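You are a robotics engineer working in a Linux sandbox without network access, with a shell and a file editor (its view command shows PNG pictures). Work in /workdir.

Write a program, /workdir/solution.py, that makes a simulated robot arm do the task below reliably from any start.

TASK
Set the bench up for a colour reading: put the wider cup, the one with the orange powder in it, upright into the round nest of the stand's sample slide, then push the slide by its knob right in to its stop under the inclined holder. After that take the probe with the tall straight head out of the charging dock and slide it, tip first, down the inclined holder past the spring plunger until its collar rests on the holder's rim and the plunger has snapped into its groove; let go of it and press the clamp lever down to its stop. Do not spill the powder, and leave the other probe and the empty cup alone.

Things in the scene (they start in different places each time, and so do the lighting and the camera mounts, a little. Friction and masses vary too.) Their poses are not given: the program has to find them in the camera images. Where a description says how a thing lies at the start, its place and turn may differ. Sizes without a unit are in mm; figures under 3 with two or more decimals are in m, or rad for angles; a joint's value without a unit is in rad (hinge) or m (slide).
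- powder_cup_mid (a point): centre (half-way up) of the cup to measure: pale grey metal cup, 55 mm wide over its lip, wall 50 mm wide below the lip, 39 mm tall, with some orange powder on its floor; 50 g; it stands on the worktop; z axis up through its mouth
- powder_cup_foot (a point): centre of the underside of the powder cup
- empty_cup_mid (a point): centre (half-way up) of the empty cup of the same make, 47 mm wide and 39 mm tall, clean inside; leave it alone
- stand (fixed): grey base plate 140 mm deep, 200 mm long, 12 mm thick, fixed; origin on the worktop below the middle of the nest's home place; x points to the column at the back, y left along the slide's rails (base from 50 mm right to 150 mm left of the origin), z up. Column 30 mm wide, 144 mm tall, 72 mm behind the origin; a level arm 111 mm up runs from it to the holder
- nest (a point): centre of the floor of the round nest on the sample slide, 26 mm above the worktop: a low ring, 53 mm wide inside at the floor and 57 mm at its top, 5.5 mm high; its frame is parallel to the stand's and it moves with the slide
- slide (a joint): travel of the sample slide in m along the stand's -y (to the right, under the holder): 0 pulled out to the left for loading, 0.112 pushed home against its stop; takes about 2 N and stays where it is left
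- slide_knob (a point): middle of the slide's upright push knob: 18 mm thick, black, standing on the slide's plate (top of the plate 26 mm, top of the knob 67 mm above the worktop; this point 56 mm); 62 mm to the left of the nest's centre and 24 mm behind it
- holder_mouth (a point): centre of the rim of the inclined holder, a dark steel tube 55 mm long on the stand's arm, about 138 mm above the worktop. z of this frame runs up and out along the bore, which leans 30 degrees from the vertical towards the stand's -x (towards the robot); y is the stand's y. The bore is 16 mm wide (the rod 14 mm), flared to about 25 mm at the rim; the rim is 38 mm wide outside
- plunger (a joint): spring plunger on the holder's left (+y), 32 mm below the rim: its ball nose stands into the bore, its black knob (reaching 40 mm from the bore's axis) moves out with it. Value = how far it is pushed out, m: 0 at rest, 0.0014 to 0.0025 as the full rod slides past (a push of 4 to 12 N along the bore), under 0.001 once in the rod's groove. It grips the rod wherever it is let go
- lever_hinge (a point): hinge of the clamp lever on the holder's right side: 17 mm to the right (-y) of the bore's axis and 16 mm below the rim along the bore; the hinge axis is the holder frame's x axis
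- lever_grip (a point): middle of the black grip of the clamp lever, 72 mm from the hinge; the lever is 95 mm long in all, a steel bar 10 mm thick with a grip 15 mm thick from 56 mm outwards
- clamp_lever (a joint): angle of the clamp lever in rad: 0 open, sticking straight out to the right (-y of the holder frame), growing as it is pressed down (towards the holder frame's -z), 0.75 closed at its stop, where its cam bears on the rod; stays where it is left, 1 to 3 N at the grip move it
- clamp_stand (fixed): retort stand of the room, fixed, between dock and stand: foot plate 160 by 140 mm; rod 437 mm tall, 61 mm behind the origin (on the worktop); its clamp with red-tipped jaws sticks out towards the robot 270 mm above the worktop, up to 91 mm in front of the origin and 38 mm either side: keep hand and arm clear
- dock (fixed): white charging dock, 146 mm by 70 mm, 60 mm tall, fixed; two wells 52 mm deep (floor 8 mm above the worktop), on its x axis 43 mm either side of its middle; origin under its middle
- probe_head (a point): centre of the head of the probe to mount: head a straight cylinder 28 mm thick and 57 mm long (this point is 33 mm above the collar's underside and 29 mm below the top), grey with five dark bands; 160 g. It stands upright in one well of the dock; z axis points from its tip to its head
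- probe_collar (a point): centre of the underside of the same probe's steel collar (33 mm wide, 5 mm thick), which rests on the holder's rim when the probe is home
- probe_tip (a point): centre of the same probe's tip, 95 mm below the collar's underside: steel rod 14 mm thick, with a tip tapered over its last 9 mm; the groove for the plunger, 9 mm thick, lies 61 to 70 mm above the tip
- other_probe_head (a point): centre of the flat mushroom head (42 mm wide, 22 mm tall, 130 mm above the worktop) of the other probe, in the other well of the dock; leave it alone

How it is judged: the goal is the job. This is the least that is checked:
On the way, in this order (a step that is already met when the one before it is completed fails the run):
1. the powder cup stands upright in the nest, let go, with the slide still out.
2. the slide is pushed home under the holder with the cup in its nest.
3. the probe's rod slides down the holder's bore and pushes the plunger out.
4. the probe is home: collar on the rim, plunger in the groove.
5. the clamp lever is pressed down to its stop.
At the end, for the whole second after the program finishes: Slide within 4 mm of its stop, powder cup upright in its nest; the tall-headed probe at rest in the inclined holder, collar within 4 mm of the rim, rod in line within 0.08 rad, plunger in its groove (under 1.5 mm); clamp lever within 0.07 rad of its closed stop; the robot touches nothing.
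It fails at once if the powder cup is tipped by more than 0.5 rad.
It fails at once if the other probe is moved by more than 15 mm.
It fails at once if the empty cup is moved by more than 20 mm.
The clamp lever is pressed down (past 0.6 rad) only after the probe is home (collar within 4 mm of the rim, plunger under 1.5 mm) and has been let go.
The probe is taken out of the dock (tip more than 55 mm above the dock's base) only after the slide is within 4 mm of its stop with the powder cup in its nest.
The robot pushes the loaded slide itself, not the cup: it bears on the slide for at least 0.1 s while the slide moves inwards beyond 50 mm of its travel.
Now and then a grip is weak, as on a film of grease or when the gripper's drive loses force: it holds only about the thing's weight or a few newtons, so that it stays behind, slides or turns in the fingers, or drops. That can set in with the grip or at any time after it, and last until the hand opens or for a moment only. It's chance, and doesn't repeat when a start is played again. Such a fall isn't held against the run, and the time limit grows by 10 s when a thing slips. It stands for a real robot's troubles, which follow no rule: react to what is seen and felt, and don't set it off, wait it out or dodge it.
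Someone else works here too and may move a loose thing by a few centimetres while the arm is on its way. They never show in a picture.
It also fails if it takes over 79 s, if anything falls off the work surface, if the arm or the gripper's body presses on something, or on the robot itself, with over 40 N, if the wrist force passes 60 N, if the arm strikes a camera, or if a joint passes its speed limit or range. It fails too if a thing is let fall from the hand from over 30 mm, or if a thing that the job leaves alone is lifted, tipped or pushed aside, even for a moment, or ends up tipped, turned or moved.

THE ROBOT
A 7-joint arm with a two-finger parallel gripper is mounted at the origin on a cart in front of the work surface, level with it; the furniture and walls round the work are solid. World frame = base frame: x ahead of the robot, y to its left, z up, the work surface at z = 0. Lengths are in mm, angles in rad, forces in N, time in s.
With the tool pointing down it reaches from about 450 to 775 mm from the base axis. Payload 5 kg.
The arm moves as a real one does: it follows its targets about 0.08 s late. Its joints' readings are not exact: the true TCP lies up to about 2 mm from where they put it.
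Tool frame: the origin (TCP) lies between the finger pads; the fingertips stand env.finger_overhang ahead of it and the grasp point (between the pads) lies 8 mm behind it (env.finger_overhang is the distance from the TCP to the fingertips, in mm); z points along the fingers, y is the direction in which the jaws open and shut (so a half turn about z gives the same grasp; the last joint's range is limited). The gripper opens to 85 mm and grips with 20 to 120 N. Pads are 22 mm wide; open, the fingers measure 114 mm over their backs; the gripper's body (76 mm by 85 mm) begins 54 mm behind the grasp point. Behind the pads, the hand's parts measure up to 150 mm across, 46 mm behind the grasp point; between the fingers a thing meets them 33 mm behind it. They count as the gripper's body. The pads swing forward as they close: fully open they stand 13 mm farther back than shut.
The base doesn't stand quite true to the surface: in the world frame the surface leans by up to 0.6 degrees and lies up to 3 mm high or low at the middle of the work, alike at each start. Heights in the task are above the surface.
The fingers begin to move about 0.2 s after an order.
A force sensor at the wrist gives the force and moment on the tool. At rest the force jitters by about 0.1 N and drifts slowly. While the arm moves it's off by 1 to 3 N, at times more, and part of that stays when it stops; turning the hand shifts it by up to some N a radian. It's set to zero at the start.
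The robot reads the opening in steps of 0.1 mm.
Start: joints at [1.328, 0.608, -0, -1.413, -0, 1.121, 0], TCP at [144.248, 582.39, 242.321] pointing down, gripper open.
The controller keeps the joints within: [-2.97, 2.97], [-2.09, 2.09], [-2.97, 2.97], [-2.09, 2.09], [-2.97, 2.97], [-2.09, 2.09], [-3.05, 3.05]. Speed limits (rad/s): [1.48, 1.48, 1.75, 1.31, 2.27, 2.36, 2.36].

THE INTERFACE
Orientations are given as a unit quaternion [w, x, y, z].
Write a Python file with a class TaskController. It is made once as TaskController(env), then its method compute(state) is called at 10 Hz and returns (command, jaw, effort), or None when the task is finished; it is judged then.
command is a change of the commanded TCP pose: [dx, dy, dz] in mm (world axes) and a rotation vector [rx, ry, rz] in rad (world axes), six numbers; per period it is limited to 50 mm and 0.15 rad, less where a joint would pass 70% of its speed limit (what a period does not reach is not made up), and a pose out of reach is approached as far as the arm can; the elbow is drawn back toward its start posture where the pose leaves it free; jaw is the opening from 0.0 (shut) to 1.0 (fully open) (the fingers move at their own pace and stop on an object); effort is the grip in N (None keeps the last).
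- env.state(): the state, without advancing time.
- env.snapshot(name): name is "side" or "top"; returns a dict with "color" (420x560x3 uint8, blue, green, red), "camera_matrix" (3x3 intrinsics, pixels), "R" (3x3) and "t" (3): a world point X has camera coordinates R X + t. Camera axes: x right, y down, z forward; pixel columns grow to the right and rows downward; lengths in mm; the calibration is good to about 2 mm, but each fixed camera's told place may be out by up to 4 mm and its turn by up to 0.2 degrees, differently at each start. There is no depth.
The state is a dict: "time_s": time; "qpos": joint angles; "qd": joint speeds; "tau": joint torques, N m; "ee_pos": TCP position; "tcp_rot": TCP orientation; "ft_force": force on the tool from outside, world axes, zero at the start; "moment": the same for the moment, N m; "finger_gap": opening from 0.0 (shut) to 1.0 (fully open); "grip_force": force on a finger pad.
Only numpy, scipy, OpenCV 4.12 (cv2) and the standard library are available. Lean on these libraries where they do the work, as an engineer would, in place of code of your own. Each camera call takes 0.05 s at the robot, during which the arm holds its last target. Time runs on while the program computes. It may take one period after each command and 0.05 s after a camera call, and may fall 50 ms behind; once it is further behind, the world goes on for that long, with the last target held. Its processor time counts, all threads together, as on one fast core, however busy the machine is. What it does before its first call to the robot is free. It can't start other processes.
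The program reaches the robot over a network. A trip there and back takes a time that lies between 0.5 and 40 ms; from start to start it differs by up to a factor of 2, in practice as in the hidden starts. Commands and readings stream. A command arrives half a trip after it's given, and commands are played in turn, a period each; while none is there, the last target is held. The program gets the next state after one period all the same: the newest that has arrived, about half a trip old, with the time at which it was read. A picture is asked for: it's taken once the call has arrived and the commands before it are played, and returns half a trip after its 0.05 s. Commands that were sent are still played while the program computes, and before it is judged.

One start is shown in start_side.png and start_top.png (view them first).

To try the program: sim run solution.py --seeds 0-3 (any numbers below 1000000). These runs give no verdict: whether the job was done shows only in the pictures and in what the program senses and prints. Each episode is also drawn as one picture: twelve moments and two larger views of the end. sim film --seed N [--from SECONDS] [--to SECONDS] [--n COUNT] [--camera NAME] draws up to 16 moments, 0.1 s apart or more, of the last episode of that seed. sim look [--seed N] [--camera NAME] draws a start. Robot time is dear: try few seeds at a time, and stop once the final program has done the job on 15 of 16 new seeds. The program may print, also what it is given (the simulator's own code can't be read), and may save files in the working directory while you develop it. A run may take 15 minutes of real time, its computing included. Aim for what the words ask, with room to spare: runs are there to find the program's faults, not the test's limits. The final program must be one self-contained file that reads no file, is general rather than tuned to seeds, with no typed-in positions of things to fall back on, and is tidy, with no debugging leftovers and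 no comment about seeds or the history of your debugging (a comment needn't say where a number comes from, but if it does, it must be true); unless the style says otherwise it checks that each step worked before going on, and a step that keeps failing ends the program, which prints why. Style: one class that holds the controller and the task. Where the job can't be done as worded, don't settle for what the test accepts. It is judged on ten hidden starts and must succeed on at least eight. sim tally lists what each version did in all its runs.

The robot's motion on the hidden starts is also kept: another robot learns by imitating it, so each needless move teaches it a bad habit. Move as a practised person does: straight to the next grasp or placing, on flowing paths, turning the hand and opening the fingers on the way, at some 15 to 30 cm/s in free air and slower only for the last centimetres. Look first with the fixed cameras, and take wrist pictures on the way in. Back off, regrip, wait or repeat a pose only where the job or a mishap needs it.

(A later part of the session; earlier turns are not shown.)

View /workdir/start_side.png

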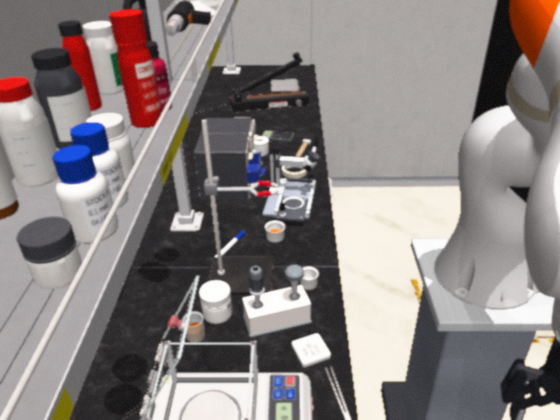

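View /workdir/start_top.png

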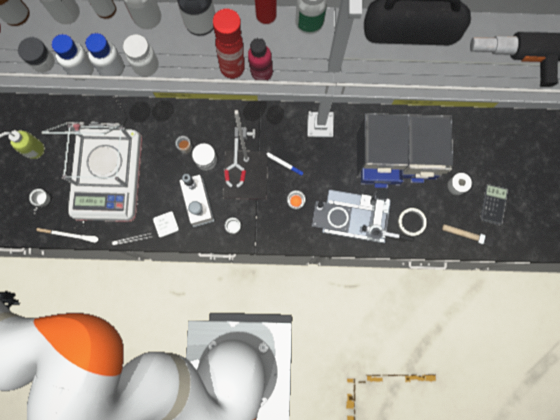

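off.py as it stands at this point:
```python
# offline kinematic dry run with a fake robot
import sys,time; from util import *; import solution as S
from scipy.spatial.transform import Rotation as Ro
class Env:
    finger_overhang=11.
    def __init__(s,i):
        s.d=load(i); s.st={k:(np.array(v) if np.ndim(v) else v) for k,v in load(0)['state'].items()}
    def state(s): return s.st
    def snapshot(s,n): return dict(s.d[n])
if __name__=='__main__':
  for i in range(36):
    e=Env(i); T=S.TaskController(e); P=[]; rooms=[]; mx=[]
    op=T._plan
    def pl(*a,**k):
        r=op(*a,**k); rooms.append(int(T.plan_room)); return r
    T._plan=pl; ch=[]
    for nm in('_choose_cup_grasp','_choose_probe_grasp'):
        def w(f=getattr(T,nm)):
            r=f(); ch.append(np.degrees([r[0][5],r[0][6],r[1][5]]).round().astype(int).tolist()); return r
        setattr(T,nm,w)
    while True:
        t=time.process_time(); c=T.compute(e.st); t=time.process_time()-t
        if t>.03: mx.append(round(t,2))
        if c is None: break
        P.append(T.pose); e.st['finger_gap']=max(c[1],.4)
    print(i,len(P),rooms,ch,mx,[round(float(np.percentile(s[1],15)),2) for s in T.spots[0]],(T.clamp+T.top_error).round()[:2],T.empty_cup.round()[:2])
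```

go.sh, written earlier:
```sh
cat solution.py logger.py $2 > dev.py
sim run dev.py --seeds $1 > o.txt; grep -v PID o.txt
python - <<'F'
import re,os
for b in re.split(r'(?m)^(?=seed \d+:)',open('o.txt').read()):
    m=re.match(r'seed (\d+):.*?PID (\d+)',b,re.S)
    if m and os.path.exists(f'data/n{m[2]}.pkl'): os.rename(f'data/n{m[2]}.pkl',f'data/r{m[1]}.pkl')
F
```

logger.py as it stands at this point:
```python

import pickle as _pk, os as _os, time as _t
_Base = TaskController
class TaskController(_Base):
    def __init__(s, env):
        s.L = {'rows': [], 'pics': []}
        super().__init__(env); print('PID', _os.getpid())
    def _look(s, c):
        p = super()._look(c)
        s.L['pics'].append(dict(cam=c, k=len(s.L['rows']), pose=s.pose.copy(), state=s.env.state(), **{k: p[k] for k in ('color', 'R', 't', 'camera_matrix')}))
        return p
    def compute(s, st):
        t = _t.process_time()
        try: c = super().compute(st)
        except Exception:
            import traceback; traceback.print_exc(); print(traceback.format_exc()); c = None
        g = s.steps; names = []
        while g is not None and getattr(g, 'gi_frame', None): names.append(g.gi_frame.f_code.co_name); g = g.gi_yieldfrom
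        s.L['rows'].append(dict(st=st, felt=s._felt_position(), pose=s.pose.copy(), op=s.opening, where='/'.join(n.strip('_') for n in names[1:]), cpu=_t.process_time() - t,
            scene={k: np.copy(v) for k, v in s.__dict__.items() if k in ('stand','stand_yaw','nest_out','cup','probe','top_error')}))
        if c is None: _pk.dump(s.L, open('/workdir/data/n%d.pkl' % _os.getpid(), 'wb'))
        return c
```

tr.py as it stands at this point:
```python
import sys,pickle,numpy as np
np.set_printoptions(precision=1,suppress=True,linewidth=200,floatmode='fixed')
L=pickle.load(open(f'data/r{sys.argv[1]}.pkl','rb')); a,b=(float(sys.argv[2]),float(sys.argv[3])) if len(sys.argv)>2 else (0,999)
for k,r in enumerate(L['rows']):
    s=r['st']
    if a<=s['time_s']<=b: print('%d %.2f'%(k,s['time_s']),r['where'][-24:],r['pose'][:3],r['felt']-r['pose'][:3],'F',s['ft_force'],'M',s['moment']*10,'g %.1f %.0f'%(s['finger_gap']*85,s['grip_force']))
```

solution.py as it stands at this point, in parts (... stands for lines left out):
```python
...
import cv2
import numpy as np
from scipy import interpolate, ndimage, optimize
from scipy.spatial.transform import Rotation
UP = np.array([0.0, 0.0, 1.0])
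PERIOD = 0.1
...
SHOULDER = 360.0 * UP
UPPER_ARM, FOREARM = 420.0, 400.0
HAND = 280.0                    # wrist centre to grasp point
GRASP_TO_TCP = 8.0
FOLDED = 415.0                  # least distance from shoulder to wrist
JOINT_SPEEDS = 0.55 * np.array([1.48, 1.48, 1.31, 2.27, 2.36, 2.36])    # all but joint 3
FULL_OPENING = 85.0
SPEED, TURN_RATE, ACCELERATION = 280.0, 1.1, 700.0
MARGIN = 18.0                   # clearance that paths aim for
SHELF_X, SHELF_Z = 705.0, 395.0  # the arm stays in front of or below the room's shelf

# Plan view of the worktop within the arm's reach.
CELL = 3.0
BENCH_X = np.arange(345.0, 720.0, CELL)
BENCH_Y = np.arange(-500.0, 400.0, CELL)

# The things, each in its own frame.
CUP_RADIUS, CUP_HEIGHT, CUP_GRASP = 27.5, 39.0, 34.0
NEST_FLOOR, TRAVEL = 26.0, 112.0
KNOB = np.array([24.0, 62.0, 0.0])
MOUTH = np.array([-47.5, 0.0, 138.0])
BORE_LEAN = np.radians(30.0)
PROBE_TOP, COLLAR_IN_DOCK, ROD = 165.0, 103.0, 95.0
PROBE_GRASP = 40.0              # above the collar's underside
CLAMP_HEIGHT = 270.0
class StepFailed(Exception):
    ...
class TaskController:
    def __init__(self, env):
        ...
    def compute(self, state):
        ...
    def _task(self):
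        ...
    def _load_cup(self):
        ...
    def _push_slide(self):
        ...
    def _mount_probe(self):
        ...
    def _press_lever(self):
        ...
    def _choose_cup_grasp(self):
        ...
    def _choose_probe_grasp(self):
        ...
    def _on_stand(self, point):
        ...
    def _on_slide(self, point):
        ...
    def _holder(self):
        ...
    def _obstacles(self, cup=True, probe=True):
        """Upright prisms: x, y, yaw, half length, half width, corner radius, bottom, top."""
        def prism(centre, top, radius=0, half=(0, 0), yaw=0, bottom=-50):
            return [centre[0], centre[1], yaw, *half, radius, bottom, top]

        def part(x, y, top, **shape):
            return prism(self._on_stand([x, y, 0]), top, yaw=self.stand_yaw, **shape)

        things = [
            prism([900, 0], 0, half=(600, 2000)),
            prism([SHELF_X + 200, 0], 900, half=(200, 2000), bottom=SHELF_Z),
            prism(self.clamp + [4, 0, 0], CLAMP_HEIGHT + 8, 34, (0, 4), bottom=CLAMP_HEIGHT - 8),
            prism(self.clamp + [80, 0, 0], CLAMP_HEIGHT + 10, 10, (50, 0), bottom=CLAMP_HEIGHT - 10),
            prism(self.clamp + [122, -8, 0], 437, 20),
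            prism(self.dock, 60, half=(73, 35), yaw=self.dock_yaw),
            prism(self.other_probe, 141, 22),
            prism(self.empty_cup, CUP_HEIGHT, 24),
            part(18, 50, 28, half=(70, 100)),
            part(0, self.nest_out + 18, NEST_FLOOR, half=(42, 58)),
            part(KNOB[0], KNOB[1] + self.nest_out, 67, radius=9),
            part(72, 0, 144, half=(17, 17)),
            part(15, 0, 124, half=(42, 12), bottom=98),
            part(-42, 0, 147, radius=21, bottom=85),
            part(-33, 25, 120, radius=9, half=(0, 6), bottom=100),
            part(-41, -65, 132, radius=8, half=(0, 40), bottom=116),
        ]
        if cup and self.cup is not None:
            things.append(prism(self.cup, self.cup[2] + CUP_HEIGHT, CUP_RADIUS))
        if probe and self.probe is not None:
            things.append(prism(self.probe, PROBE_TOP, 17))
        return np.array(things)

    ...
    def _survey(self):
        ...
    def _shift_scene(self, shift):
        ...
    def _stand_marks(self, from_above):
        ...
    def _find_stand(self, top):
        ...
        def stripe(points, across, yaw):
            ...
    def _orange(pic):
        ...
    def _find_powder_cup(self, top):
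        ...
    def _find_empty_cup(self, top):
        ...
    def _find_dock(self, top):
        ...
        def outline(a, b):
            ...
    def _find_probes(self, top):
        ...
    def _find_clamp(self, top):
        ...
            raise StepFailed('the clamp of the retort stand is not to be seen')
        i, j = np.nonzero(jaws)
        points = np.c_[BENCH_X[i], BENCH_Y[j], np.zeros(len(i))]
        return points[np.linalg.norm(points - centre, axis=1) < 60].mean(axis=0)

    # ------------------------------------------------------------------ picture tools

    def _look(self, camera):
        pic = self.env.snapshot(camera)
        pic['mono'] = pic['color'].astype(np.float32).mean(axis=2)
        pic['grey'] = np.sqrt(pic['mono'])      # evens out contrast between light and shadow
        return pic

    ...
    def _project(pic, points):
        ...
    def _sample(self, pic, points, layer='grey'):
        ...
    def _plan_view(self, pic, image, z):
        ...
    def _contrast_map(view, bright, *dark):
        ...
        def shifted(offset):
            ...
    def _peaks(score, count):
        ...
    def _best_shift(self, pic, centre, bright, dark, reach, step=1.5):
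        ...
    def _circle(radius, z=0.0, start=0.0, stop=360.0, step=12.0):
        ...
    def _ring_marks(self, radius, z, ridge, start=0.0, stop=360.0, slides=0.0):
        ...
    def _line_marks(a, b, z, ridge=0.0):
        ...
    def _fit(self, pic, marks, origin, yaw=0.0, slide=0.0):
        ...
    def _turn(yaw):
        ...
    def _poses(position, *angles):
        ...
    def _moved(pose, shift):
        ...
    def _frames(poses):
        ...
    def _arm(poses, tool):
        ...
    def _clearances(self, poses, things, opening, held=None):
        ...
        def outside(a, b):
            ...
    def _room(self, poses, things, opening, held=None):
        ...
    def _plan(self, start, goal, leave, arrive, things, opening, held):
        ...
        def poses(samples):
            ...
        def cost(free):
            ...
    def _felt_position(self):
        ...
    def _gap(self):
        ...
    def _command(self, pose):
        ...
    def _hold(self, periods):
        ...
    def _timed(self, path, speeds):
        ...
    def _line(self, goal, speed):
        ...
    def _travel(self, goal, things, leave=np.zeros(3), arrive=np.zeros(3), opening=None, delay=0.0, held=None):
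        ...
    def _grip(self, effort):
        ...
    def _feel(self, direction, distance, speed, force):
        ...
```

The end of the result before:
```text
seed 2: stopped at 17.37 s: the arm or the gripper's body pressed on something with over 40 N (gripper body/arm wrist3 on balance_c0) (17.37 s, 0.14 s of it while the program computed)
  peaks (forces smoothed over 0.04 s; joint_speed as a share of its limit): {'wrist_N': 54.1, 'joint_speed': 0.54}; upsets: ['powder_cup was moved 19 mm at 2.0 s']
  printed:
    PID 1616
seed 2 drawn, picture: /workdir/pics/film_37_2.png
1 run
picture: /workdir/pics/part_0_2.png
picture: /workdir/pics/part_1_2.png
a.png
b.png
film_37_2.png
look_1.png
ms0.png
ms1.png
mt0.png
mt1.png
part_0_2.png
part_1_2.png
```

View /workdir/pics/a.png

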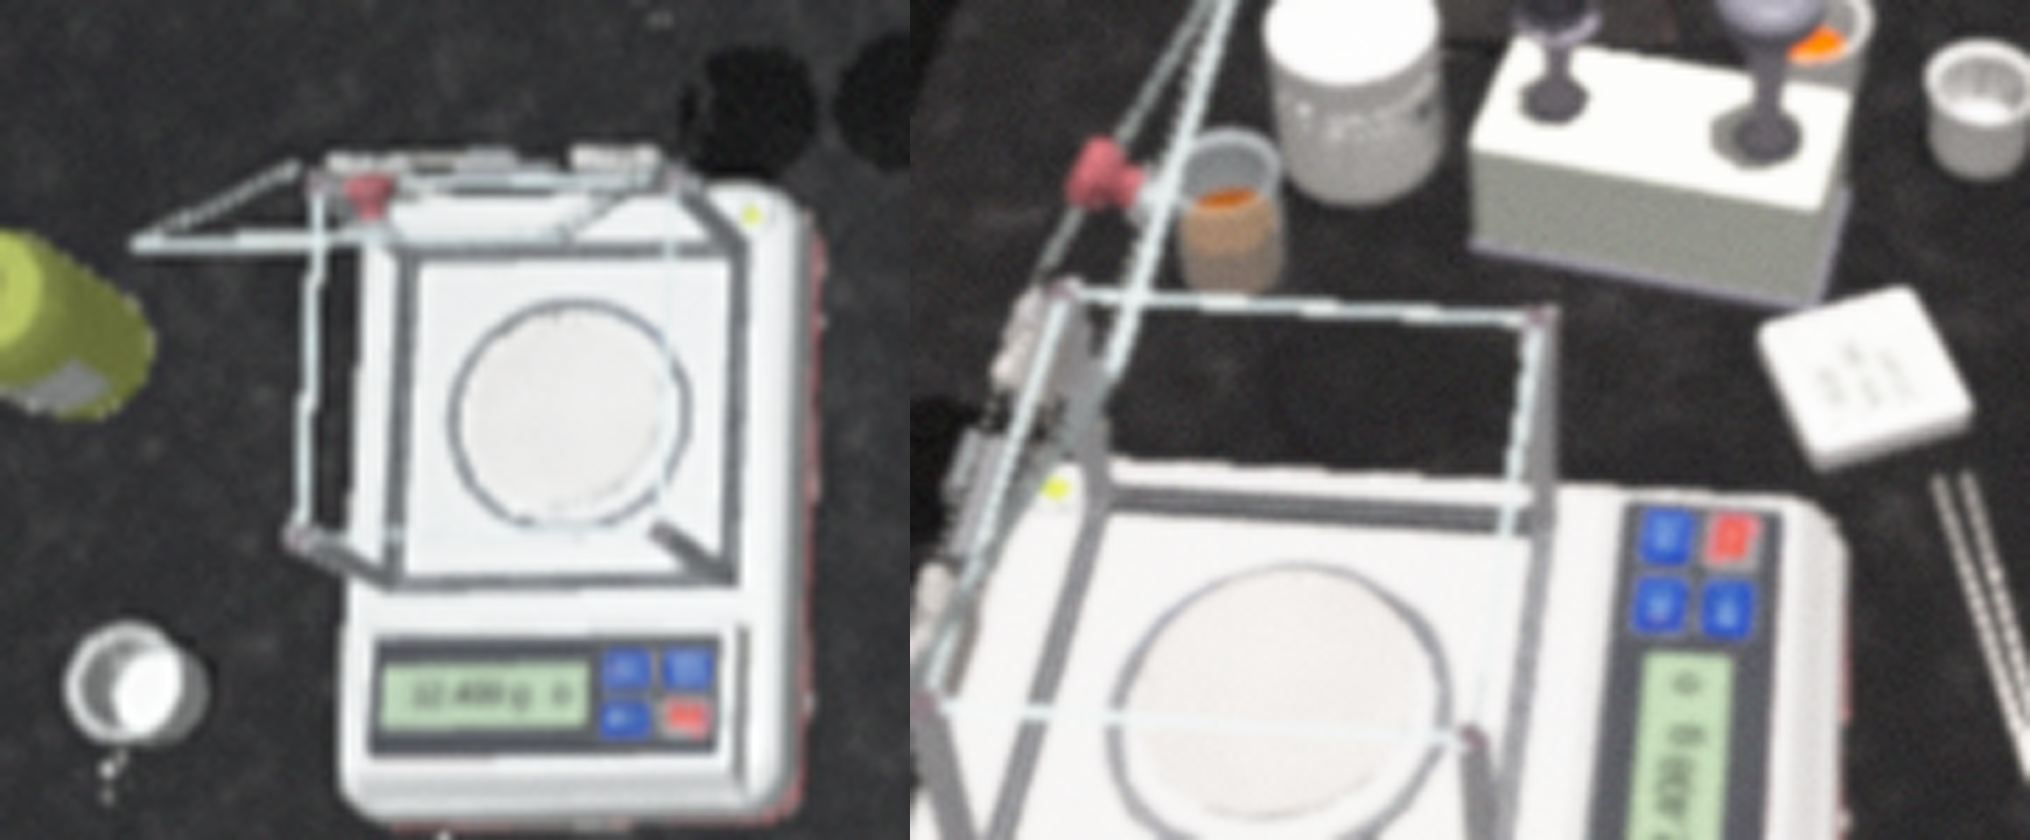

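```bash
cd /workdir; python - <<'E'
s=open('solution.py').read()
s=s.replace("""SHELF_X, SHELF_Z = 705.0, 395.0  # the arm stays in front of or below the room's shelf
""","""# Parts of the room that the arm keeps out of, as (x from, to), (y from, to), (z from, to).
KEEP_OUT = np.array([[(300, 1500), (-2000, 2000), (-100, 0)],       # worktop
                     [(705, 1100), (-2000, 2000), (395, 900)],      # shelf
                     [(450, 760), (325, 560), (0, 330)]])           # balance with its open lid
""")
s=s.replace("""        things = [
            prism([900, 0], 0, half=(600, 2000)),
            prism([SHELF_X + 200, 0], 900, half=(200, 2000), bottom=SHELF_Z),
""","""        things = [prism(box.mean(axis=1), box[2, 1], half=np.ptp(box[:2], axis=1) / 2, bottom=box[2, 0])
                  for box in KEEP_OUT]
        things += [
""")
open('solution.py','w').write(s)
s=open('logger.py').read()
s=s.replace("s.L = {'rows': [], 'pics': []}","s.nrow = 0; s.f = open('/workdir/data/n%d.pkl' % _os.getpid(), 'wb')")
s=s.replace("s.L['pics'].append(dict(cam=c, k=len(s.L['rows']),","s.put(dict(cam=c, k=s.nrow,").replace("s.L['rows'].append(","s.nrow += 1; s.put(")
s=s.replace("        if c is None: _pk.dump(s.L, open('/workdir/data/n%d.pkl' % _os.getpid(), 'wb'))\n","")
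s=s.replace("    def _look(","    def put(s, d): _pk.dump(d, s.f); s.f.flush()\n    def _look(")
open('logger.py','w').write(s)
open('util.py','a').write('''
def run(i):
    f=open(f'data/r{i}.pkl','rb'); L={'rows':[],'pics':[]}
    while True:
        try: d=pickle.load(f)
        except Exception: return L
        L['pics' if 'cam' in d else 'rows'].append(d)
''')
s=open('tr.py').read().replace("pickle.load(open(f'data/r{sys.argv[1]}.pkl','rb'))","__import__('util').run(sys.argv[1])"); open('tr.py','w').write(s)
E
OMP_NUM_THREADS=1 python off.py | cut -c1-70 | grep -E '^(2|5|24) '; bash go.sh 0; python tr.py 0 > t.txt; sed -n 1,170p t.txt
```

```text
2 324 [17, 7, -7, 13, 4] [[75, 0, 82], [45, -15, -188]] [0.26, 0.05, 0
5 311 [17, 7, -7, 13, 4] [[90, 0, 85], [150, 10, -5]] [0.37, 0.09, 0.0
24 331 [17, 7, -7, 13, 4] [[90, 0, 89], [60, -5, -181]] [0.36, 0.17, 0
seed 0: ran (28.62 s, 0.18 s of it while the program computed)
  peaks (forces smoothed over 0.04 s; joint_speed as a share of its limit): {'wrist_N': 26.97, 'joint_speed': 0.55}
  printed:
seed 0 drawn, picture: /workdir/pics/film_38_0.png
1 run
0 0.00 load_cup/travel [146.1 579.4 249.7] [-1.9  3.0  0.6] F [0.0 0.0 0.0] M [-0.0 -0.0 -0.0] g 85.0 0
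1 0.40 load_cup/travel [151.5 570.8 247.8] [-6.8 10.9  2.3] F [-0.6  0.6  0.4] M [ 0.3  0.2 -0.0] g 85.0 0
2 0.50 load_cup/travel [160.4 556.4 244.7] [-13.2  21.1   4.5] F [-0.8  1.1  0.4] M [0.6 0.4 0.1] g 85.0 0
3 0.60 load_cup/travel [172.9 536.3 240.4] [-19.8  31.8   6.8] F [-1.5  1.0  0.2] M [0.5 0.4 0.0] g 74.0 0
4 0.70 load_cup/travel [187.3 513.1 235.3] [-24.5  39.7   8.6] F [-1.7  1.1  0.2] M [ 0.7  0.3 -0.0] g 72.0 0
5 0.80 load_cup/travel [201.7 489.9 230.1] [-26.2  42.6   9.4] F [-1.1  1.0 -0.5] M [0.5 0.2 0.1] g 72.0 0
6 0.90 load_cup/travel [216.0 466.6 224.9] [-26.2  43.0   9.6] F [-0.9 -0.3 -0.3] M [ 0.2 -0.0  0.0] g 72.0 0
7 1.00 load_cup/travel [230.3 443.4 219.6] [-26.1  43.0   9.8] F [-0.2  0.5 -0.9] M [0.3 0.1 0.0] g 72.0 0
8 1.10 load_cup/travel [244.6 420.1 214.2] [-26.0  43.0   9.9] F [-0.3  0.3 -0.5] M [0.3 0.1 0.0] g 72.0 0
9 1.20 load_cup/travel [258.8 396.8 208.7] [-25.9  43.0  10.1] F [ 0.4  1.2 -0.6] M [0.4 0.1 0.0] g 72.0 0
10 1.30 load_cup/travel [272.9 373.5 203.1] [-25.8  43.0  10.2] F [-1.7  0.1 -0.4] M [0.4 0.1 0.0] g 72.0 0
11 1.40 load_cup/travel [286.9 350.2 197.4] [-25.6  43.1  10.3] F [-0.5  1.7 -0.7] M [0.6 0.1 0.0] g 72.0 0
12 1.50 load_cup/travel [300.8 326.8 191.7] [-25.4  43.2  10.5] F [-0.3  1.3 -0.3] M [ 0.7  0.1 -0.0] g 72.0 0
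13 1.60 load_cup/travel [314.5 303.3 185.8] [-25.1  43.3  10.7] F [-0.6  1.3 -0.0] M [ 0.6  0.1 -0.1] g 72.0 0
14 1.70 load_cup/travel [328.0 279.7 179.9] [-24.7  43.5  10.9] F [-0.7  0.3 -0.4] M [0.6 0.2 0.0] g 72.0 0
15 1.80 load_cup/travel [341.2 256.0 173.7] [-24.3  43.7  11.1] F [-1.4  0.7 -0.6] M [0.6 0.2 0.0] g 72.0 0
16 1.90 load_cup/travel [354.0 232.1 167.5] [-23.7  44.0  11.4] F [-0.3  0.0 -0.3] M [0.7 0.2 0.0] g 72.0 0
17 2.00 load_cup/travel [366.4 208.1 161.0] [-23.0  44.3  11.8] F [-0.8  0.2 -0.1] M [ 0.8  0.3 -0.0] g 72.0 0
18 2.10 load_cup/travel [378.3 183.9 154.2] [-22.0  44.6  12.2] F [-1.1  0.3  0.5] M [ 0.8  0.2 -0.0] g 72.0 0
19 2.20 load_cup/travel [389.3 159.4 147.1] [-20.8  45.1  12.8] F [-2.0  0.1 -0.2] M [ 1.0  0.3 -0.1] g 72.0 0
20 2.30 load_cup/travel [399.4 134.6 139.4] [-19.2  45.5  13.6] F [-0.9  1.4  0.3] M [ 1.0  0.2 -0.0] g 72.0 0
21 2.40 load_cup/travel [408.4 109.5 131.3] [-17.2  46.1  14.5] F [-0.7  0.3 -1.0] M [ 1.0  0.1 -0.1] g 72.0 0
22 2.50 load_cup/travel [416.1  84.3 122.5] [-15.1  46.4  15.6] F [-1.3  0.3 -0.6] M [1.0 0.1 0.0] g 72.0 0
23 2.60 load_cup/travel [422.8  59.9 112.3] [-13.0  45.8  17.6] F [-1.2 -0.5 -0.5] M [1.0 0.2 0.0] g 72.0 0
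24 2.70 load_cup/travel [427.3  41.7 101.2] [-9.9 38.9 19.6] F [-0.9  0.9 -1.0] M [ 0.9  0.2 -0.0] g 72.0 0
25 2.80 load_cup/travel [429.4  32.9  89.5] [-5.8 24.8 21.0] F [ 0.0 -0.9 -1.3] M [0.4 0.1 0.0] g 72.0 0
26 2.90 load_cup/travel [429.5  32.4  79.5] [-2.0  8.8 19.8] F [-0.3 -2.0  0.1] M [0.2 0.2 0.0] g 72.0 0
27 3.00 load_cup/travel [429.5  32.4  76.0] [-0.2  1.1 12.1] F [-1.2 -2.4 -0.4] M [0.3 0.2 0.1] g 72.0 0
28 3.10 load_cup/line [429.5  32.4  73.3] [-0.1 -0.0  6.3] F [-0.8  0.5 -1.3] M [ 0.9  0.4 -0.1] g 72.0 0
29 3.27 load_cup/line [429.5  32.4  65.4] [-0.0 -0.1  9.9] F [-0.9  0.1  0.3] M [ 1.0  0.4 -0.0] g 72.0 0
30 3.37 load_cup/line [429.5  32.4  55.0] [ 0.1  0.0 16.6] F [-1.2 -0.6  0.4] M [ 0.8  0.3 -0.1] g 72.0 0
31 3.47 load_cup/line [429.5  32.4  44.6] [ 0.1  0.0 19.0] F [-1.4  0.4  0.2] M [ 1.1  0.5 -0.0] g 72.0 0
32 3.57 load_cup/line [429.5  32.4  36.7] [ 0.1  0.0 16.7] F [-1.1 -0.7 -0.4] M [ 1.0  0.4 -0.0] g 72.0 0
33 3.67 load_cup/line [429.5  32.4  34.0] [-0.0  0.0  9.6] F [-1.4  0.1 -0.9] M [ 1.1  0.4 -0.1] g 72.0 0
34 3.77 load_cup/grip/hold [429.5  32.4  34.0] [-0.1 -0.0  2.8] F [-1.2 -0.1 -1.0] M [ 1.0  0.5 -0.0] g 72.0 0
35 3.87 load_cup/grip/hold [429.5  32.4  34.0] [-0.1 -0.1  0.2] F [-1.1 -0.0 -1.0] M [ 1.1  0.4 -0.0] g 72.0 0
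36 3.97 load_cup/grip/hold [429.5  32.4  34.0] [-0.0 -0.0 -0.0] F [-1.2  0.1 -0.4] M [ 1.0  0.3 -0.0] g 72.0 0
37 4.07 load_cup/grip/hold [429.5  32.4  34.0] [-0.0 -0.0 -0.0] F [-1.2  0.3 -0.1] M [ 1.0  0.4 -0.0] g 60.3 0
38 4.17 load_cup/grip/hold [429.5  32.4  34.0] [0.1 0.0 0.2] F [-4.3  1.1 17.6] M [-0.9  6.9 -0.8] g 51.7 23
39 4.27 load_cup/grip/hold [429.5  32.4  34.0] [0.1 0.0 0.2] F [-4.0  1.1 15.9] M [-0.8  6.5 -0.7] g 51.7 23
40 4.37 load_cup/grip/hold [429.5  32.4  34.0] [0.1 0.0 0.2] F [-4.0  1.2 15.9] M [-0.7  6.6 -0.8] g 51.7 23
41 4.47 load_cup/grip/hold [429.5  32.4  34.0] [0.1 0.0 0.2] F [-4.2  1.1 15.8] M [-0.8  6.6 -0.8] g 51.7 23
42 4.57 load_cup/grip/hold [429.5  32.4  34.0] [0.1 0.0 0.2] F [-4.1  1.0 16.0] M [-0.7  6.7 -0.8] g 51.7 23
43 4.67 load_cup/grip/hold [429.5  32.4  34.0] [0.0 0.0 0.2] F [-4.1  0.9 15.9] M [-0.8  6.7 -0.8] g 51.7 23
44 4.77 load_cup/travel [429.5  32.4  37.5] [ 0.0  0.0 -3.3] F [-4.2  1.1 16.0] M [-0.8  6.8 -0.8] g 51.7 23
45 4.87 load_cup/travel [429.6  31.8  47.8] [ -0.1   0.6 -12.8] F [-1.1 -0.0 -1.5] M [ 1.2  0.3 -0.0] g 51.4 26
46 4.97 load_cup/travel [430.4  25.4  63.5] [ -0.9   6.8 -23.8] F [-1.0  0.1 -2.0] M [ 1.2  0.4 -0.0] g 51.4 26
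47 5.07 load_cup/travel [432.7   8.8  80.5] [ -3.0  21.6 -29.8] F [-1.1  0.6 -3.2] M [ 1.8  0.4 -0.0] g 51.4 26
48 5.17 load_cup/travel [437.3 -15.0  93.9] [ -6.4  37.0 -27.6] F [-1.9  0.5 -2.4] M [2.2 0.5 0.1] g 51.4 26
49 5.27 load_cup/travel [444.3 -40.7 101.4] [-10.3  45.3 -19.2] F [-0.6  0.4 -0.5] M [ 1.9  0.4 -0.1] g 51.4 26
50 5.37 load_cup/travel [453.2 -66.7 105.3] [-14.1  47.7 -10.8] F [-1.6  0.7  0.2] M [ 1.4  0.5 -0.1] g 51.4 26
51 5.47 load_cup/travel [463.2 -92.6 107.1] [-17.0  47.9  -5.4] F [-1.9  0.2 -0.3] M [ 1.4  0.4 -0.1] g 51.4 26
52 5.57 load_cup/travel [ 473.9 -118.2  107.7] [-18.7  47.6  -2.3] F [-1.6 -0.5  0.2] M [ 1.2  0.2 -0.0] g 51.4 26
53 5.67 load_cup/travel [ 485.0 -143.6  107.4] [-19.7  47.3  -0.4] F [0.2 0.5 0.1] M [ 1.1 -0.1 -0.1] g 51.4 26
54 5.77 load_cup/travel [ 496.2 -169.0  106.2] [-20.2  47.0   1.4] F [-0.0 -0.6 -0.5] M [ 1.2  0.2 -0.0] g 51.4 26
55 5.87 load_cup/travel [ 507.4 -193.7  103.5] [-20.3  46.3   3.6] F [-0.4 -0.9 -0.6] M [ 1.2  0.0 -0.0] g 51.4 26
56 5.97 load_cup/travel [ 516.1 -212.9   98.7] [-17.8  40.3   7.0] F [0.7 0.2 0.7] M [ 1.0 -0.1 -0.0] g 51.4 26
57 6.07 load_cup/travel [ 520.9 -223.4   89.3] [-12.1  27.2  13.3] F [-0.2 -0.0  0.1] M [ 0.6 -0.3 -0.0] g 51.4 26
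58 6.17 load_cup/travel [ 521.8 -225.5   79.5] [-5.2 11.6 17.4] F [-0.3 -1.9  0.6] M [ 0.1 -0.5 -0.0] g 51.4 26
59 6.27 load_cup/travel [ 521.8 -225.5   76.0] [-1.1  2.3 11.8] F [-0.7 -1.9 -0.8] M [ 0.1 -0.4  0.0] g 51.4 26
60 6.37 load_cup/hold [ 521.8 -225.5   76.0] [-0.3  0.2  3.5] F [-0.5 -0.5 -2.1] M [ 1.0 -0.1 -0.0] g 51.4 26
61 6.47 load_cup/line [ 521.8 -225.5   73.5] [-0.2  0.0  2.7] F [-0.8  0.1 -1.4] M [ 1.2 -0.1  0.0] g 51.4 26
62 6.63 load_cup/line [ 521.8 -225.5   68.5] [ 0.0 -0.0  6.9] F [-0.6  0.2 -0.3] M [ 1.1 -0.1 -0.0] g 51.4 26
63 6.73 load_cup/line [ 521.8 -225.5   66.0] [ 0.1 -0.0  6.5] F [-0.4 -0.1 -0.3] M [ 1.1 -0.1  0.0] g 51.4 26
64 6.83 load_cup/feel/hold [ 521.8 -225.5   66.0] [-0.0  0.0  2.3] F [-0.4  0.0 -1.2] M [ 1.2 -0.1  0.0] g 51.4 26
65 6.93 load_cup/feel/hold [ 521.8 -225.5   66.0] [-0.1  0.0  0.2] F [-0.5  0.3 -1.0] M [ 1.2 -0.1 -0.0] g 51.4 26
66 7.03 load_cup/feel [ 521.8 -225.5   65.2] [-0.0  0.0  0.8] F [-0.4 -0.1 -0.8] M [ 1.1 -0.0  0.0] g 51.4 26
67 7.13 load_cup/feel [ 521.8 -225.5   64.4] [-0.0  0.0  1.4] F [-0.7  0.2 -0.6] M [ 1.1 -0.0 -0.0] g 51.4 26
68 7.23 load_cup/feel [ 521.8 -225.5   63.6] [-0.0  0.0  1.5] F [-0.3  0.5 -0.9] M [ 1.1 -0.1 -0.0] g 51.4 26
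69 7.33 load_cup/feel [ 521.8 -225.5   62.8] [-0.0  0.0  1.5] F [-0.4  0.0 -1.1] M [ 1.0 -0.1 -0.1] g 51.4 26
70 7.43 load_cup/feel [ 521.8 -225.5   62.0] [-0.0  0.0  1.5] F [-0.4  0.1 -0.9] M [ 1.0 -0.1 -0.0] g 51.4 26
71 7.53 load_cup/feel [ 521.8 -225.5   61.2] [-0.0  0.0  1.5] F [-0.2  0.3 -0.9] M [ 1.2 -0.1 -0.0] g 51.4 26
72 7.63 load_cup/feel [ 521.8 -225.5   60.4] [-0.0  0.0  1.5] F [-0.3  0.2 -0.9] M [ 1.2 -0.1  0.0] g 51.4 26
73 7.73 load_cup/feel [ 521.8 -225.5   59.6] [-0.0  0.0  1.5] F [-0.3  0.5 -0.9] M [ 1.2 -0.2  0.1] g 51.4 26
74 7.83 load_cup/feel/hold [ 521.8 -225.5   59.6] [ 0.0 -0.0  0.8] F [-3.6  2.4 15.4] M [ 1.7  7.4 -0.8] g 51.4 27
75 7.93 load_cup/feel/hold [ 521.8 -225.5   59.6] [ 0.1 -0.1  0.6] F [-6.4  2.7 25.7] M [ 0.3 14.3 -1.4] g 51.4 27
76 8.03 load_cup/feel/hold [ 521.8 -225.5   59.6] [ 0.1 -0.2  0.6] F [-6.9  2.5 25.7] M [ 0.5 14.8 -1.4] g 51.4 27
77 8.13 load_cup/feel/hold [ 521.8 -225.5   59.6] [ 0.1 -0.2  0.6] F [-6.7  2.6 25.5] M [ 0.5 14.7 -1.5] g 51.4 27
78 8.23 load_cup/hold [ 521.8 -225.5   59.6] [ 0.1 -0.2  0.6] F [-6.7  2.7 25.7] M [ 0.5 14.8 -1.5] g 51.4 27
79 8.33 load_cup/hold [ 521.8 -225.5   59.6] [ 0.1 -0.2  0.6] F [-6.7  2.5 25.6] M [ 0.4 14.8 -1.6] g 51.4 27
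80 8.43 load_cup/hold [ 521.8 -225.5   59.6] [ 0.1 -0.2  0.6] F [-6.9  2.6 25.7] M [ 0.4 14.9 -1.5] g 51.4 27
81 8.53 load_cup/hold [ 521.8 -225.5   59.6] [ 0.0 -0.0  0.1] F [-0.2  0.4 -0.5] M [ 1.1 -0.1  0.1] g 63.3 0
82 8.63 push_slide/travel [ 521.8 -225.5   63.0] [ 0.0 -0.0 -3.4] F [-0.2  0.2 -0.6] M [ 1.0 -0.1  0.0] g 70.0 0
83 8.73 push_slide/travel [ 521.8 -225.5   72.8] [ -0.1   0.0 -12.4] F [ 0.1  0.3 -0.7] M [ 1.0 -0.2 -0.0] g 70.0 0
84 8.83 push_slide/travel [ 522.1 -224.8   87.9] [ -0.4  -0.7 -22.9] F [-0.7  0.2 -2.1] M [ 1.0 -0.0  0.0] g 70.0 0
85 8.93 push_slide/travel [ 525.5 -215.9  105.4] [ -3.7  -9.3 -29.8] F [-1.8  0.0 -1.3] M [ 1.0  0.1 -0.0] g 70.0 0
86 9.03 push_slide/travel [ 531.2 -201.3  116.6] [ -8.3 -21.4 -25.7] F [-0.9 -2.1  0.5] M [ 0.1  0.2 -0.0] g 70.0 0
87 9.13 push_slide/travel [ 538.9 -181.8  119.1] [-12.1 -31.5 -12.5] F [-0.4 -1.4  1.2] M [ 0.3  0.1 -0.0] g 70.0 0
88 9.23 push_slide/travel [ 547.6 -160.4  115.3] [-14.8 -37.6   1.0] F [-0.9 -0.6  0.7] M [ 0.2  0.2 -0.1] g 70.0 0
89 9.33 push_slide/travel [ 554.0 -146.7  107.4] [-13.4 -31.7  10.7] F [ 0.1 -0.5  0.3] M [ 0.3  0.0 -0.0] g 58.2 0
90 9.43 push_slide/travel [ 558.3 -141.3   93.5] [ -9.6 -17.6  20.2] F [-0.0  1.9  1.4] M [ 1.0 -0.1  0.0] g 43.3 0
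91 9.53 push_slide/travel [ 559.8 -140.5   77.2] [-5.0 -6.1 27.5] F [0.4 1.5 0.7] M [ 0.9 -0.2  0.0] g 28.1 0
92 9.63 push_slide/travel [ 559.9 -140.5   67.4] [-1.3 -1.2 23.4] F [0.9 0.2 0.9] M [ 0.5 -0.0  0.0] g 13.2 0
93 9.73 push_slide/travel [ 559.9 -140.5   64.0] [-0.2 -0.1 12.2] F [-0.2  0.2 -1.2] M [ 0.2 -0.0  0.0] g 0.4 0
94 9.83 push_slide/line [ 559.3 -143.8   64.0] [0.4 3.4 3.4] F [-0.4  0.4 -0.9] M [0.1 0.2 0.0] g 0.0 0
95 10.00 push_slide/line [ 557.9 -152.9   64.0] [ 1.8 11.7 -0.0] F [-0.4  0.9 -0.3] M [0.3 0.1 0.0] g 0.0 0
96 10.10 push_slide/line [ 556.0 -164.2   64.0] [ 3.0 18.6 -0.0] F [0.2 1.4 0.2] M [ 0.7 -0.0  0.0] g 0.0 0
97 10.20 push_slide/line [ 554.2 -175.5   64.0] [ 3.4 20.8  0.0] F [-0.4  2.9 -0.5] M [ 1.4 -0.2  0.1] g 0.0 0
98 10.30 push_slide/line [ 552.4 -186.8   64.0] [ 3.5 21.0  0.0] F [ 1.4  2.2 -0.2] M [ 4.9 -3.3  0.1] g 0.0 1
99 10.40 push_slide/line [ 550.5 -198.1   64.0] [ 3.6 21.0  0.0] F [ 1.7  2.8 -0.8] M [ 4.5 -4.8  0.2] g 0.0 1
100 10.50 push_slide/line [ 548.7 -209.4   64.0] [ 3.6 21.0  0.0] F [ 2.2  2.0 -0.0] M [ 4.4 -5.0  0.3] g 0.0 1
101 10.60 push_slide/line [ 546.9 -220.8   64.0] [ 3.6 21.0  0.0] F [ 2.6  2.0 -0.3] M [ 4.4 -5.0  0.2] g 0.0 1
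102 10.70 push_slide/line [ 545.1 -232.1   64.0] [ 3.6 21.0  0.0] F [2.9 1.9 0.5] M [ 4.4 -5.1  0.3] g 0.0 1
103 10.80 push_slide/line [ 543.6 -241.1   64.0] [ 3.3 18.8  0.0] F [ 1.5  1.4 -0.2] M [ 4.4 -5.1  0.3] g 0.0 1
104 10.90 push_slide/line [ 543.1 -244.5   64.0] [ 2.0 11.3  0.0] F [ 2.4  1.4 -0.4] M [ 3.7 -4.7  0.2] g 0.0 1
105 11.00 push_slide/feel/hold [ 543.1 -244.5   64.0] [0.7 3.3 0.0] F [ 1.3  0.6 -0.5] M [ 2.4 -3.4  0.2] g 0.0 1
106 11.10 push_slide/feel/hold [ 543.1 -244.5   64.0] [0.1 0.3 0.0] F [ 0.8  0.4 -0.2] M [ 2.2 -2.8  0.2] g 0.0 1
107 11.20 push_slide/feel [ 542.9 -245.5   64.0] [0.3 1.0 0.0] F [ 0.6  1.2 -0.2] M [ 2.0 -2.2  0.2] g 0.0 1
108 11.30 push_slide/feel [ 542.7 -246.5   64.0] [0.4 1.8 0.0] F [0.5 1.8 0.0] M [ 3.2 -2.1  0.1] g 0.0 1
109 11.40 push_slide/feel [ 542.6 -247.4   64.0] [0.4 1.9 0.0] F [0.6 1.6 0.0] M [ 3.0 -2.4  0.1] g 0.0 1
110 11.50 push_slide/feel [ 542.4 -248.4   64.0] [0.4 1.9 0.0] F [ 0.8  1.7 -0.5] M [ 3.0 -2.6  0.2] g 0.0 1
111 11.60 push_slide/feel [ 542.3 -249.4   64.0] [0.4 1.9 0.0] F [0.8 1.7 0.0] M [ 2.9 -2.7  0.2] g 0.0 1
112 11.70 push_slide/feel [ 542.1 -250.4   64.0] [0.4 1.9 0.0] F [ 1.0  1.5 -0.1] M [ 2.9 -2.9  0.2] g 0.0 1
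113 11.80 push_slide/feel [ 541.9 -251.4   64.0] [0.4 1.9 0.0] F [ 1.4  1.7 -0.0] M [ 2.9 -3.1  0.1] g 0.0 1
114 11.90 push_slide/feel [ 541.8 -252.4   64.0] [0.4 1.9 0.0] F [ 1.7  1.5 -0.4] M [ 2.9 -3.4  0.2] g 0.0 1
115 12.00 push_slide/feel [ 541.6 -253.4   64.0] [0.4 1.9 0.0] F [ 1.5  1.5 -0.5] M [ 2.9 -3.5  0.1] g 0.0 1
116 12.10 push_slide/feel [ 541.5 -254.4   64.0] [0.4 1.9 0.0] F [ 1.4  1.5 -0.5] M [ 2.8 -3.7  0.2] g 0.0 1
117 12.20 push_slide/feel [ 541.3 -255.3   64.0] [0.4 1.9 0.0] F [ 1.4  1.6 -0.1] M [ 2.9 -3.4  0.2] g 0.0 1
118 12.30 push_slide/feel [ 541.1 -256.3   64.0] [0.4 1.9 0.0] F [ 1.1  1.9 -0.4] M [ 3.0 -3.5  0.2] g 0.0 1
119 12.40 push_slide/feel [ 541.0 -257.3   64.0] [0.4 1.9 0.0] F [ 0.8  1.8 -0.2] M [ 2.9 -3.2  0.2] g 0.0 1
120 12.50 push_slide/feel [ 540.8 -258.3   64.0] [0.4 1.9 0.0] F [ 1.6  1.9 -0.1] M [ 2.9 -3.6  0.1] g 0.0 1
121 12.60 push_slide/feel [ 540.7 -259.3   64.0] [0.5 1.9 0.0] F [ 1.8  1.9 -0.0] M [ 2.9 -3.7  0.2] g 0.0 1
122 12.70 push_slide/feel [ 540.5 -260.3   64.0] [0.4 1.9 0.0] F [ 1.4  1.6 -0.2] M [ 2.9 -3.4  0.2] g 0.0 1
123 12.80 push_slide/feel [ 540.4 -261.3   64.0] [0.4 1.9 0.0] F [ 1.5  2.0 -0.2] M [ 2.9 -3.6  0.1] g 0.0 1
124 12.90 push_slide/feel/hold [ 540.4 -261.3   64.0] [0.4 1.3 0.0] F [ 3.2 10.0  1.5] M [19.8 -7.1  0.4] g 0.0 5
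125 13.00 push_slide/feel/hold [ 540.4 -261.3   64.0] [0.4 1.2 0.0] F [ 3.8 14.5  3.0] M [29.6 -8.1  0.5] g 0.0 7
126 13.10 push_slide/feel/hold [ 540.4 -261.3   64.0] [0.4 1.2 0.0] F [ 3.6 14.5  2.9] M [29.4 -7.8  0.4] g 0.0 7
127 13.20 push_slide/feel/hold [ 540.4 -261.3   64.0] [0.4 1.2 0.0] F [ 3.7 14.5  3.1] M [29.5 -7.9  0.4] g 0.0 7
128 13.30 mount_probe/travel [ 540.9 -257.9   64.0] [-0.2 -2.1  0.0] F [ 3.5 14.3  2.9] M [29.4 -7.8  0.5] g 0.0 7
129 13.40 mount_probe/travel [ 542.2 -248.2   64.1] [ -1.3 -11.4  -0.1] F [1.7 3.0 0.4] M [ 6.0 -4.1  0.2] g 0.0 2
130 13.50 mount_probe/travel [ 539.1 -232.2   66.3] [  1.9 -23.7  -2.3] F [-0.9 -0.9 -0.0] M [-0.7  0.2 -0.0] g 0.0 0
131 13.60 mount_probe/travel [ 530.4 -211.6   71.0] [ 10.9 -33.6  -6.4] F [ 0.1 -1.0 -1.0] M [-0.7 -0.2 -0.0] g 12.0 0
132 13.70 mount_probe/travel [ 518.0 -188.5   77.5] [ 19.3 -40.1 -10.3] F [ 0.5 -1.2 -0.8] M [-0.5 -0.4 -0.0] g 26.9 0
133 13.80 mount_probe/travel [ 505.0 -165.6   84.4] [ 23.2 -42.1 -12.2] F [-0.4 -1.9  0.6] M [-0.1 -0.3 -0.1] g 41.8 0
134 13.90 mount_probe/travel [ 492.3 -142.7   91.5] [ 23.8 -42.1 -12.8] F [-1.2 -0.8 -0.1] M [ 0.3  0.0 -0.0] g 52.0 0
135 14.00 mount_probe/travel [ 480.4 -119.4   98.8] [ 22.9 -42.5 -13.2] F [-0.8  0.6  1.0] M [ 0.4 -0.1  0.0] g 52.0 0
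136 14.10 mount_probe/travel [469.7 -95.6 106.4] [ 21.1 -43.2 -13.6] F [-1.1  0.6  1.1] M [ 0.6  0.1 -0.0] g 52.0 0
137 14.20 mount_probe/travel [460.8 -71.2 114.2] [ 18.3 -44.2 -14.1] F [-1.0  0.3 -0.4] M [ 0.8  0.3 -0.0] g 52.0 0
138 14.30 mount_probe/travel [454.2 -46.1 122.3] [ 14.5 -45.4 -14.6] F [-0.9  0.5 -0.2] M [ 0.8  0.3 -0.0] g 52.0 0
139 14.40 mount_probe/travel [450.8 -20.5 130.8] [  9.4 -46.4 -15.2] F [-0.5 -1.4 -0.8] M [ 1.0  0.3 -0.0] g 52.0 0
140 14.50 mount_probe/travel [451.3   5.1 139.5] [  2.9 -47.0 -15.7] F [-1.0  0.7  0.1] M [ 1.3  0.4 -0.1] g 52.0 0
141 14.60 mount_probe/travel [456.6  30.3 148.3] [ -5.1 -46.7 -16.1] F [-1.6  0.4 -0.6] M [ 1.4  0.5 -0.0] g 52.0 0
142 14.70 mount_probe/travel [466.0  54.2 157.0] [-13.1 -45.1 -16.2] F [-1.7  0.2 -1.3] M [ 1.7  0.7 -0.0] g 52.0 0
143 14.80 mount_probe/travel [478.6  76.6 165.5] [-19.9 -42.8 -15.9] F [-1.9  0.1  0.0] M [ 1.8  0.6 -0.0] g 52.0 0
144 14.90 mount_probe/travel [493.7  97.5 173.6] [-25.2 -40.0 -15.4] F [-2.6 -0.3 -1.4] M [ 1.9  0.6 -0.1] g 52.0 0
145 15.00 mount_probe/travel [509.5 115.8 181.0] [-28.0 -36.1 -14.3] F [-2.0 -0.3 -1.5] M [ 2.1  0.5 -0.0] g 52.0 0
146 15.10 mount_probe/travel [525.2 131.9 187.5] [-28.7 -31.8 -12.8] F [-1.7  1.5  0.0] M [ 2.3  0.4 -0.1] g 52.0 0
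147 15.20 mount_probe/travel [540.7 146.4 193.3] [-28.6 -28.3 -11.4] F [-1.0 -0.0 -0.9] M [2.1 0.3 0.0] g 52.0 0
148 15.30 mount_probe/travel [555.9 159.8 198.6] [-28.1 -25.8 -10.3] F [-1.8  0.2 -1.1] M [ 2.1  0.3 -0.0] g 52.0 0
149 15.40 mount_probe/travel [570.7 172.3 203.2] [-27.5 -23.9  -9.1] F [-1.0 -0.1 -0.0] M [ 2.1  0.3 -0.0] g 52.0 0
150 15.50 mount_probe/travel [585.2 184.1 206.6] [-26.8 -22.4  -7.3] F [-0.9 -0.2 -0.1] M [ 2.1  0.3 -0.0] g 52.0 0
151 15.60 mount_probe/travel [598.7 194.3 207.3] [-25.5 -20.2  -3.7] F [-0.5 -0.5 -0.3] M [ 2.1  0.4 -0.0] g 52.0 0
152 15.70 mount_probe/travel [607.0 199.8 203.2] [-19.6 -14.3   3.3] F [-1.0  0.3  0.0] M [2.0 0.3 0.0] g 52.0 0
153 15.80 mount_probe/travel [608.8 199.4 193.2] [-9.1 -4.5 13.1] F [-0.2  1.2  0.1] M [ 2.3 -0.1  0.1] g 52.0 0
154 15.90 mount_probe/travel [608.8 197.2 180.8] [-2.0  2.2 20.4] F [0.2 1.2 0.2] M [ 2.5 -0.2  0.1] g 52.0 0
155 16.00 mount_probe/travel [608.8 195.0 168.4] [-0.1  3.9 22.6] F [-0.9  0.4  0.4] M [ 2.1  0.2 -0.0] g 52.0 0
156 16.10 mount_probe/travel [608.8 192.8 155.9] [ 0.0  4.1 22.9] F [-0.6 -0.1 -0.6] M [ 1.9  0.4 -0.0] g 52.0 0
157 16.20 mount_probe/travel [608.8 191.1 146.3] [ 0.0  3.6 20.1] F [-1.3 -0.4 -1.2] M [ 2.0  0.4 -0.1] g 52.0 0
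158 16.30 mount_probe/travel [608.8 190.5 143.0] [-0.0  2.0 11.6] F [-0.9 -0.7 -1.4] M [1.9 0.3 0.0] g 52.0 0
159 16.40 mount_probe/grip/hold [608.8 190.5 143.0] [-0.1  0.5  3.3] F [-1.8 -0.7 -1.8] M [ 1.9  0.4 -0.1] g 52.0 0
160 16.50 mount_probe/grip/hold [608.8 190.5 143.0] [-0.1  0.0  0.2] F [-0.9  0.1 -1.4] M [2.0 0.2 0.0] g 52.0 0
161 16.60 mount_probe/grip/hold [608.8 190.5 143.0] [-0.0 -0.0 -0.0] F [-0.9  0.1 -0.6] M [ 1.9  0.2 -0.0] g 52.0 0
162 16.70 mount_probe/grip/hold [608.8 190.5 143.0] [-0.0 -0.0 -0.0] F [-0.9  0.2 -0.8] M [ 2.0  0.3 -0.0] g 40.0 0
163 16.80 mount_probe/grip/hold [608.8 190.5 143.0] [ 0.0 -0.0  0.0] F [-0.5  0.8  3.5] M [ 1.3  3.2 -0.3] g 26.3 60
164 16.90 mount_probe/grip/hold [608.8 190.5 143.0] [-0.0  0.0  0.1] F [-1.8  0.2  2.8] M [ 0.6  3.6 -0.4] g 26.3 59
165 17.00 mount_probe/grip/hold [608.8 190.5 143.0] [-0.0  0.0  0.1] F [-1.9  0.1  2.8] M [ 0.6  3.7 -0.4] g 26.3 59
166 17.10 mount_probe/grip/hold [608.8 190.5 143.0] [-0.0 -0.0  0.1] F [-1.8  0.2  2.8] M [ 0.5  3.7 -0.4] g 26.3 59
167 17.20 mount_probe/grip/hold [608.8 190.5 143.0] [-0.0  0.0  0.1] F [-1.9 -0.0  2.8] M [ 0.5  3.8 -0.5] g 26.3 59
168 17.30 mount_probe/grip/hold [608.8 190.5 143.0] [-0.0 -0.0  0.1] F [-2.1 -0.1  2.8] M [ 0.5  3.9 -0.5] g 26.3 59
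169 17.40 mount_probe/travel [608.8 190.5 146.5] [-0.0  0.0 -3.4] F [-2.2  0.0  2.9] M [ 0.5  4.0 -0.5] g 26.3 59
```

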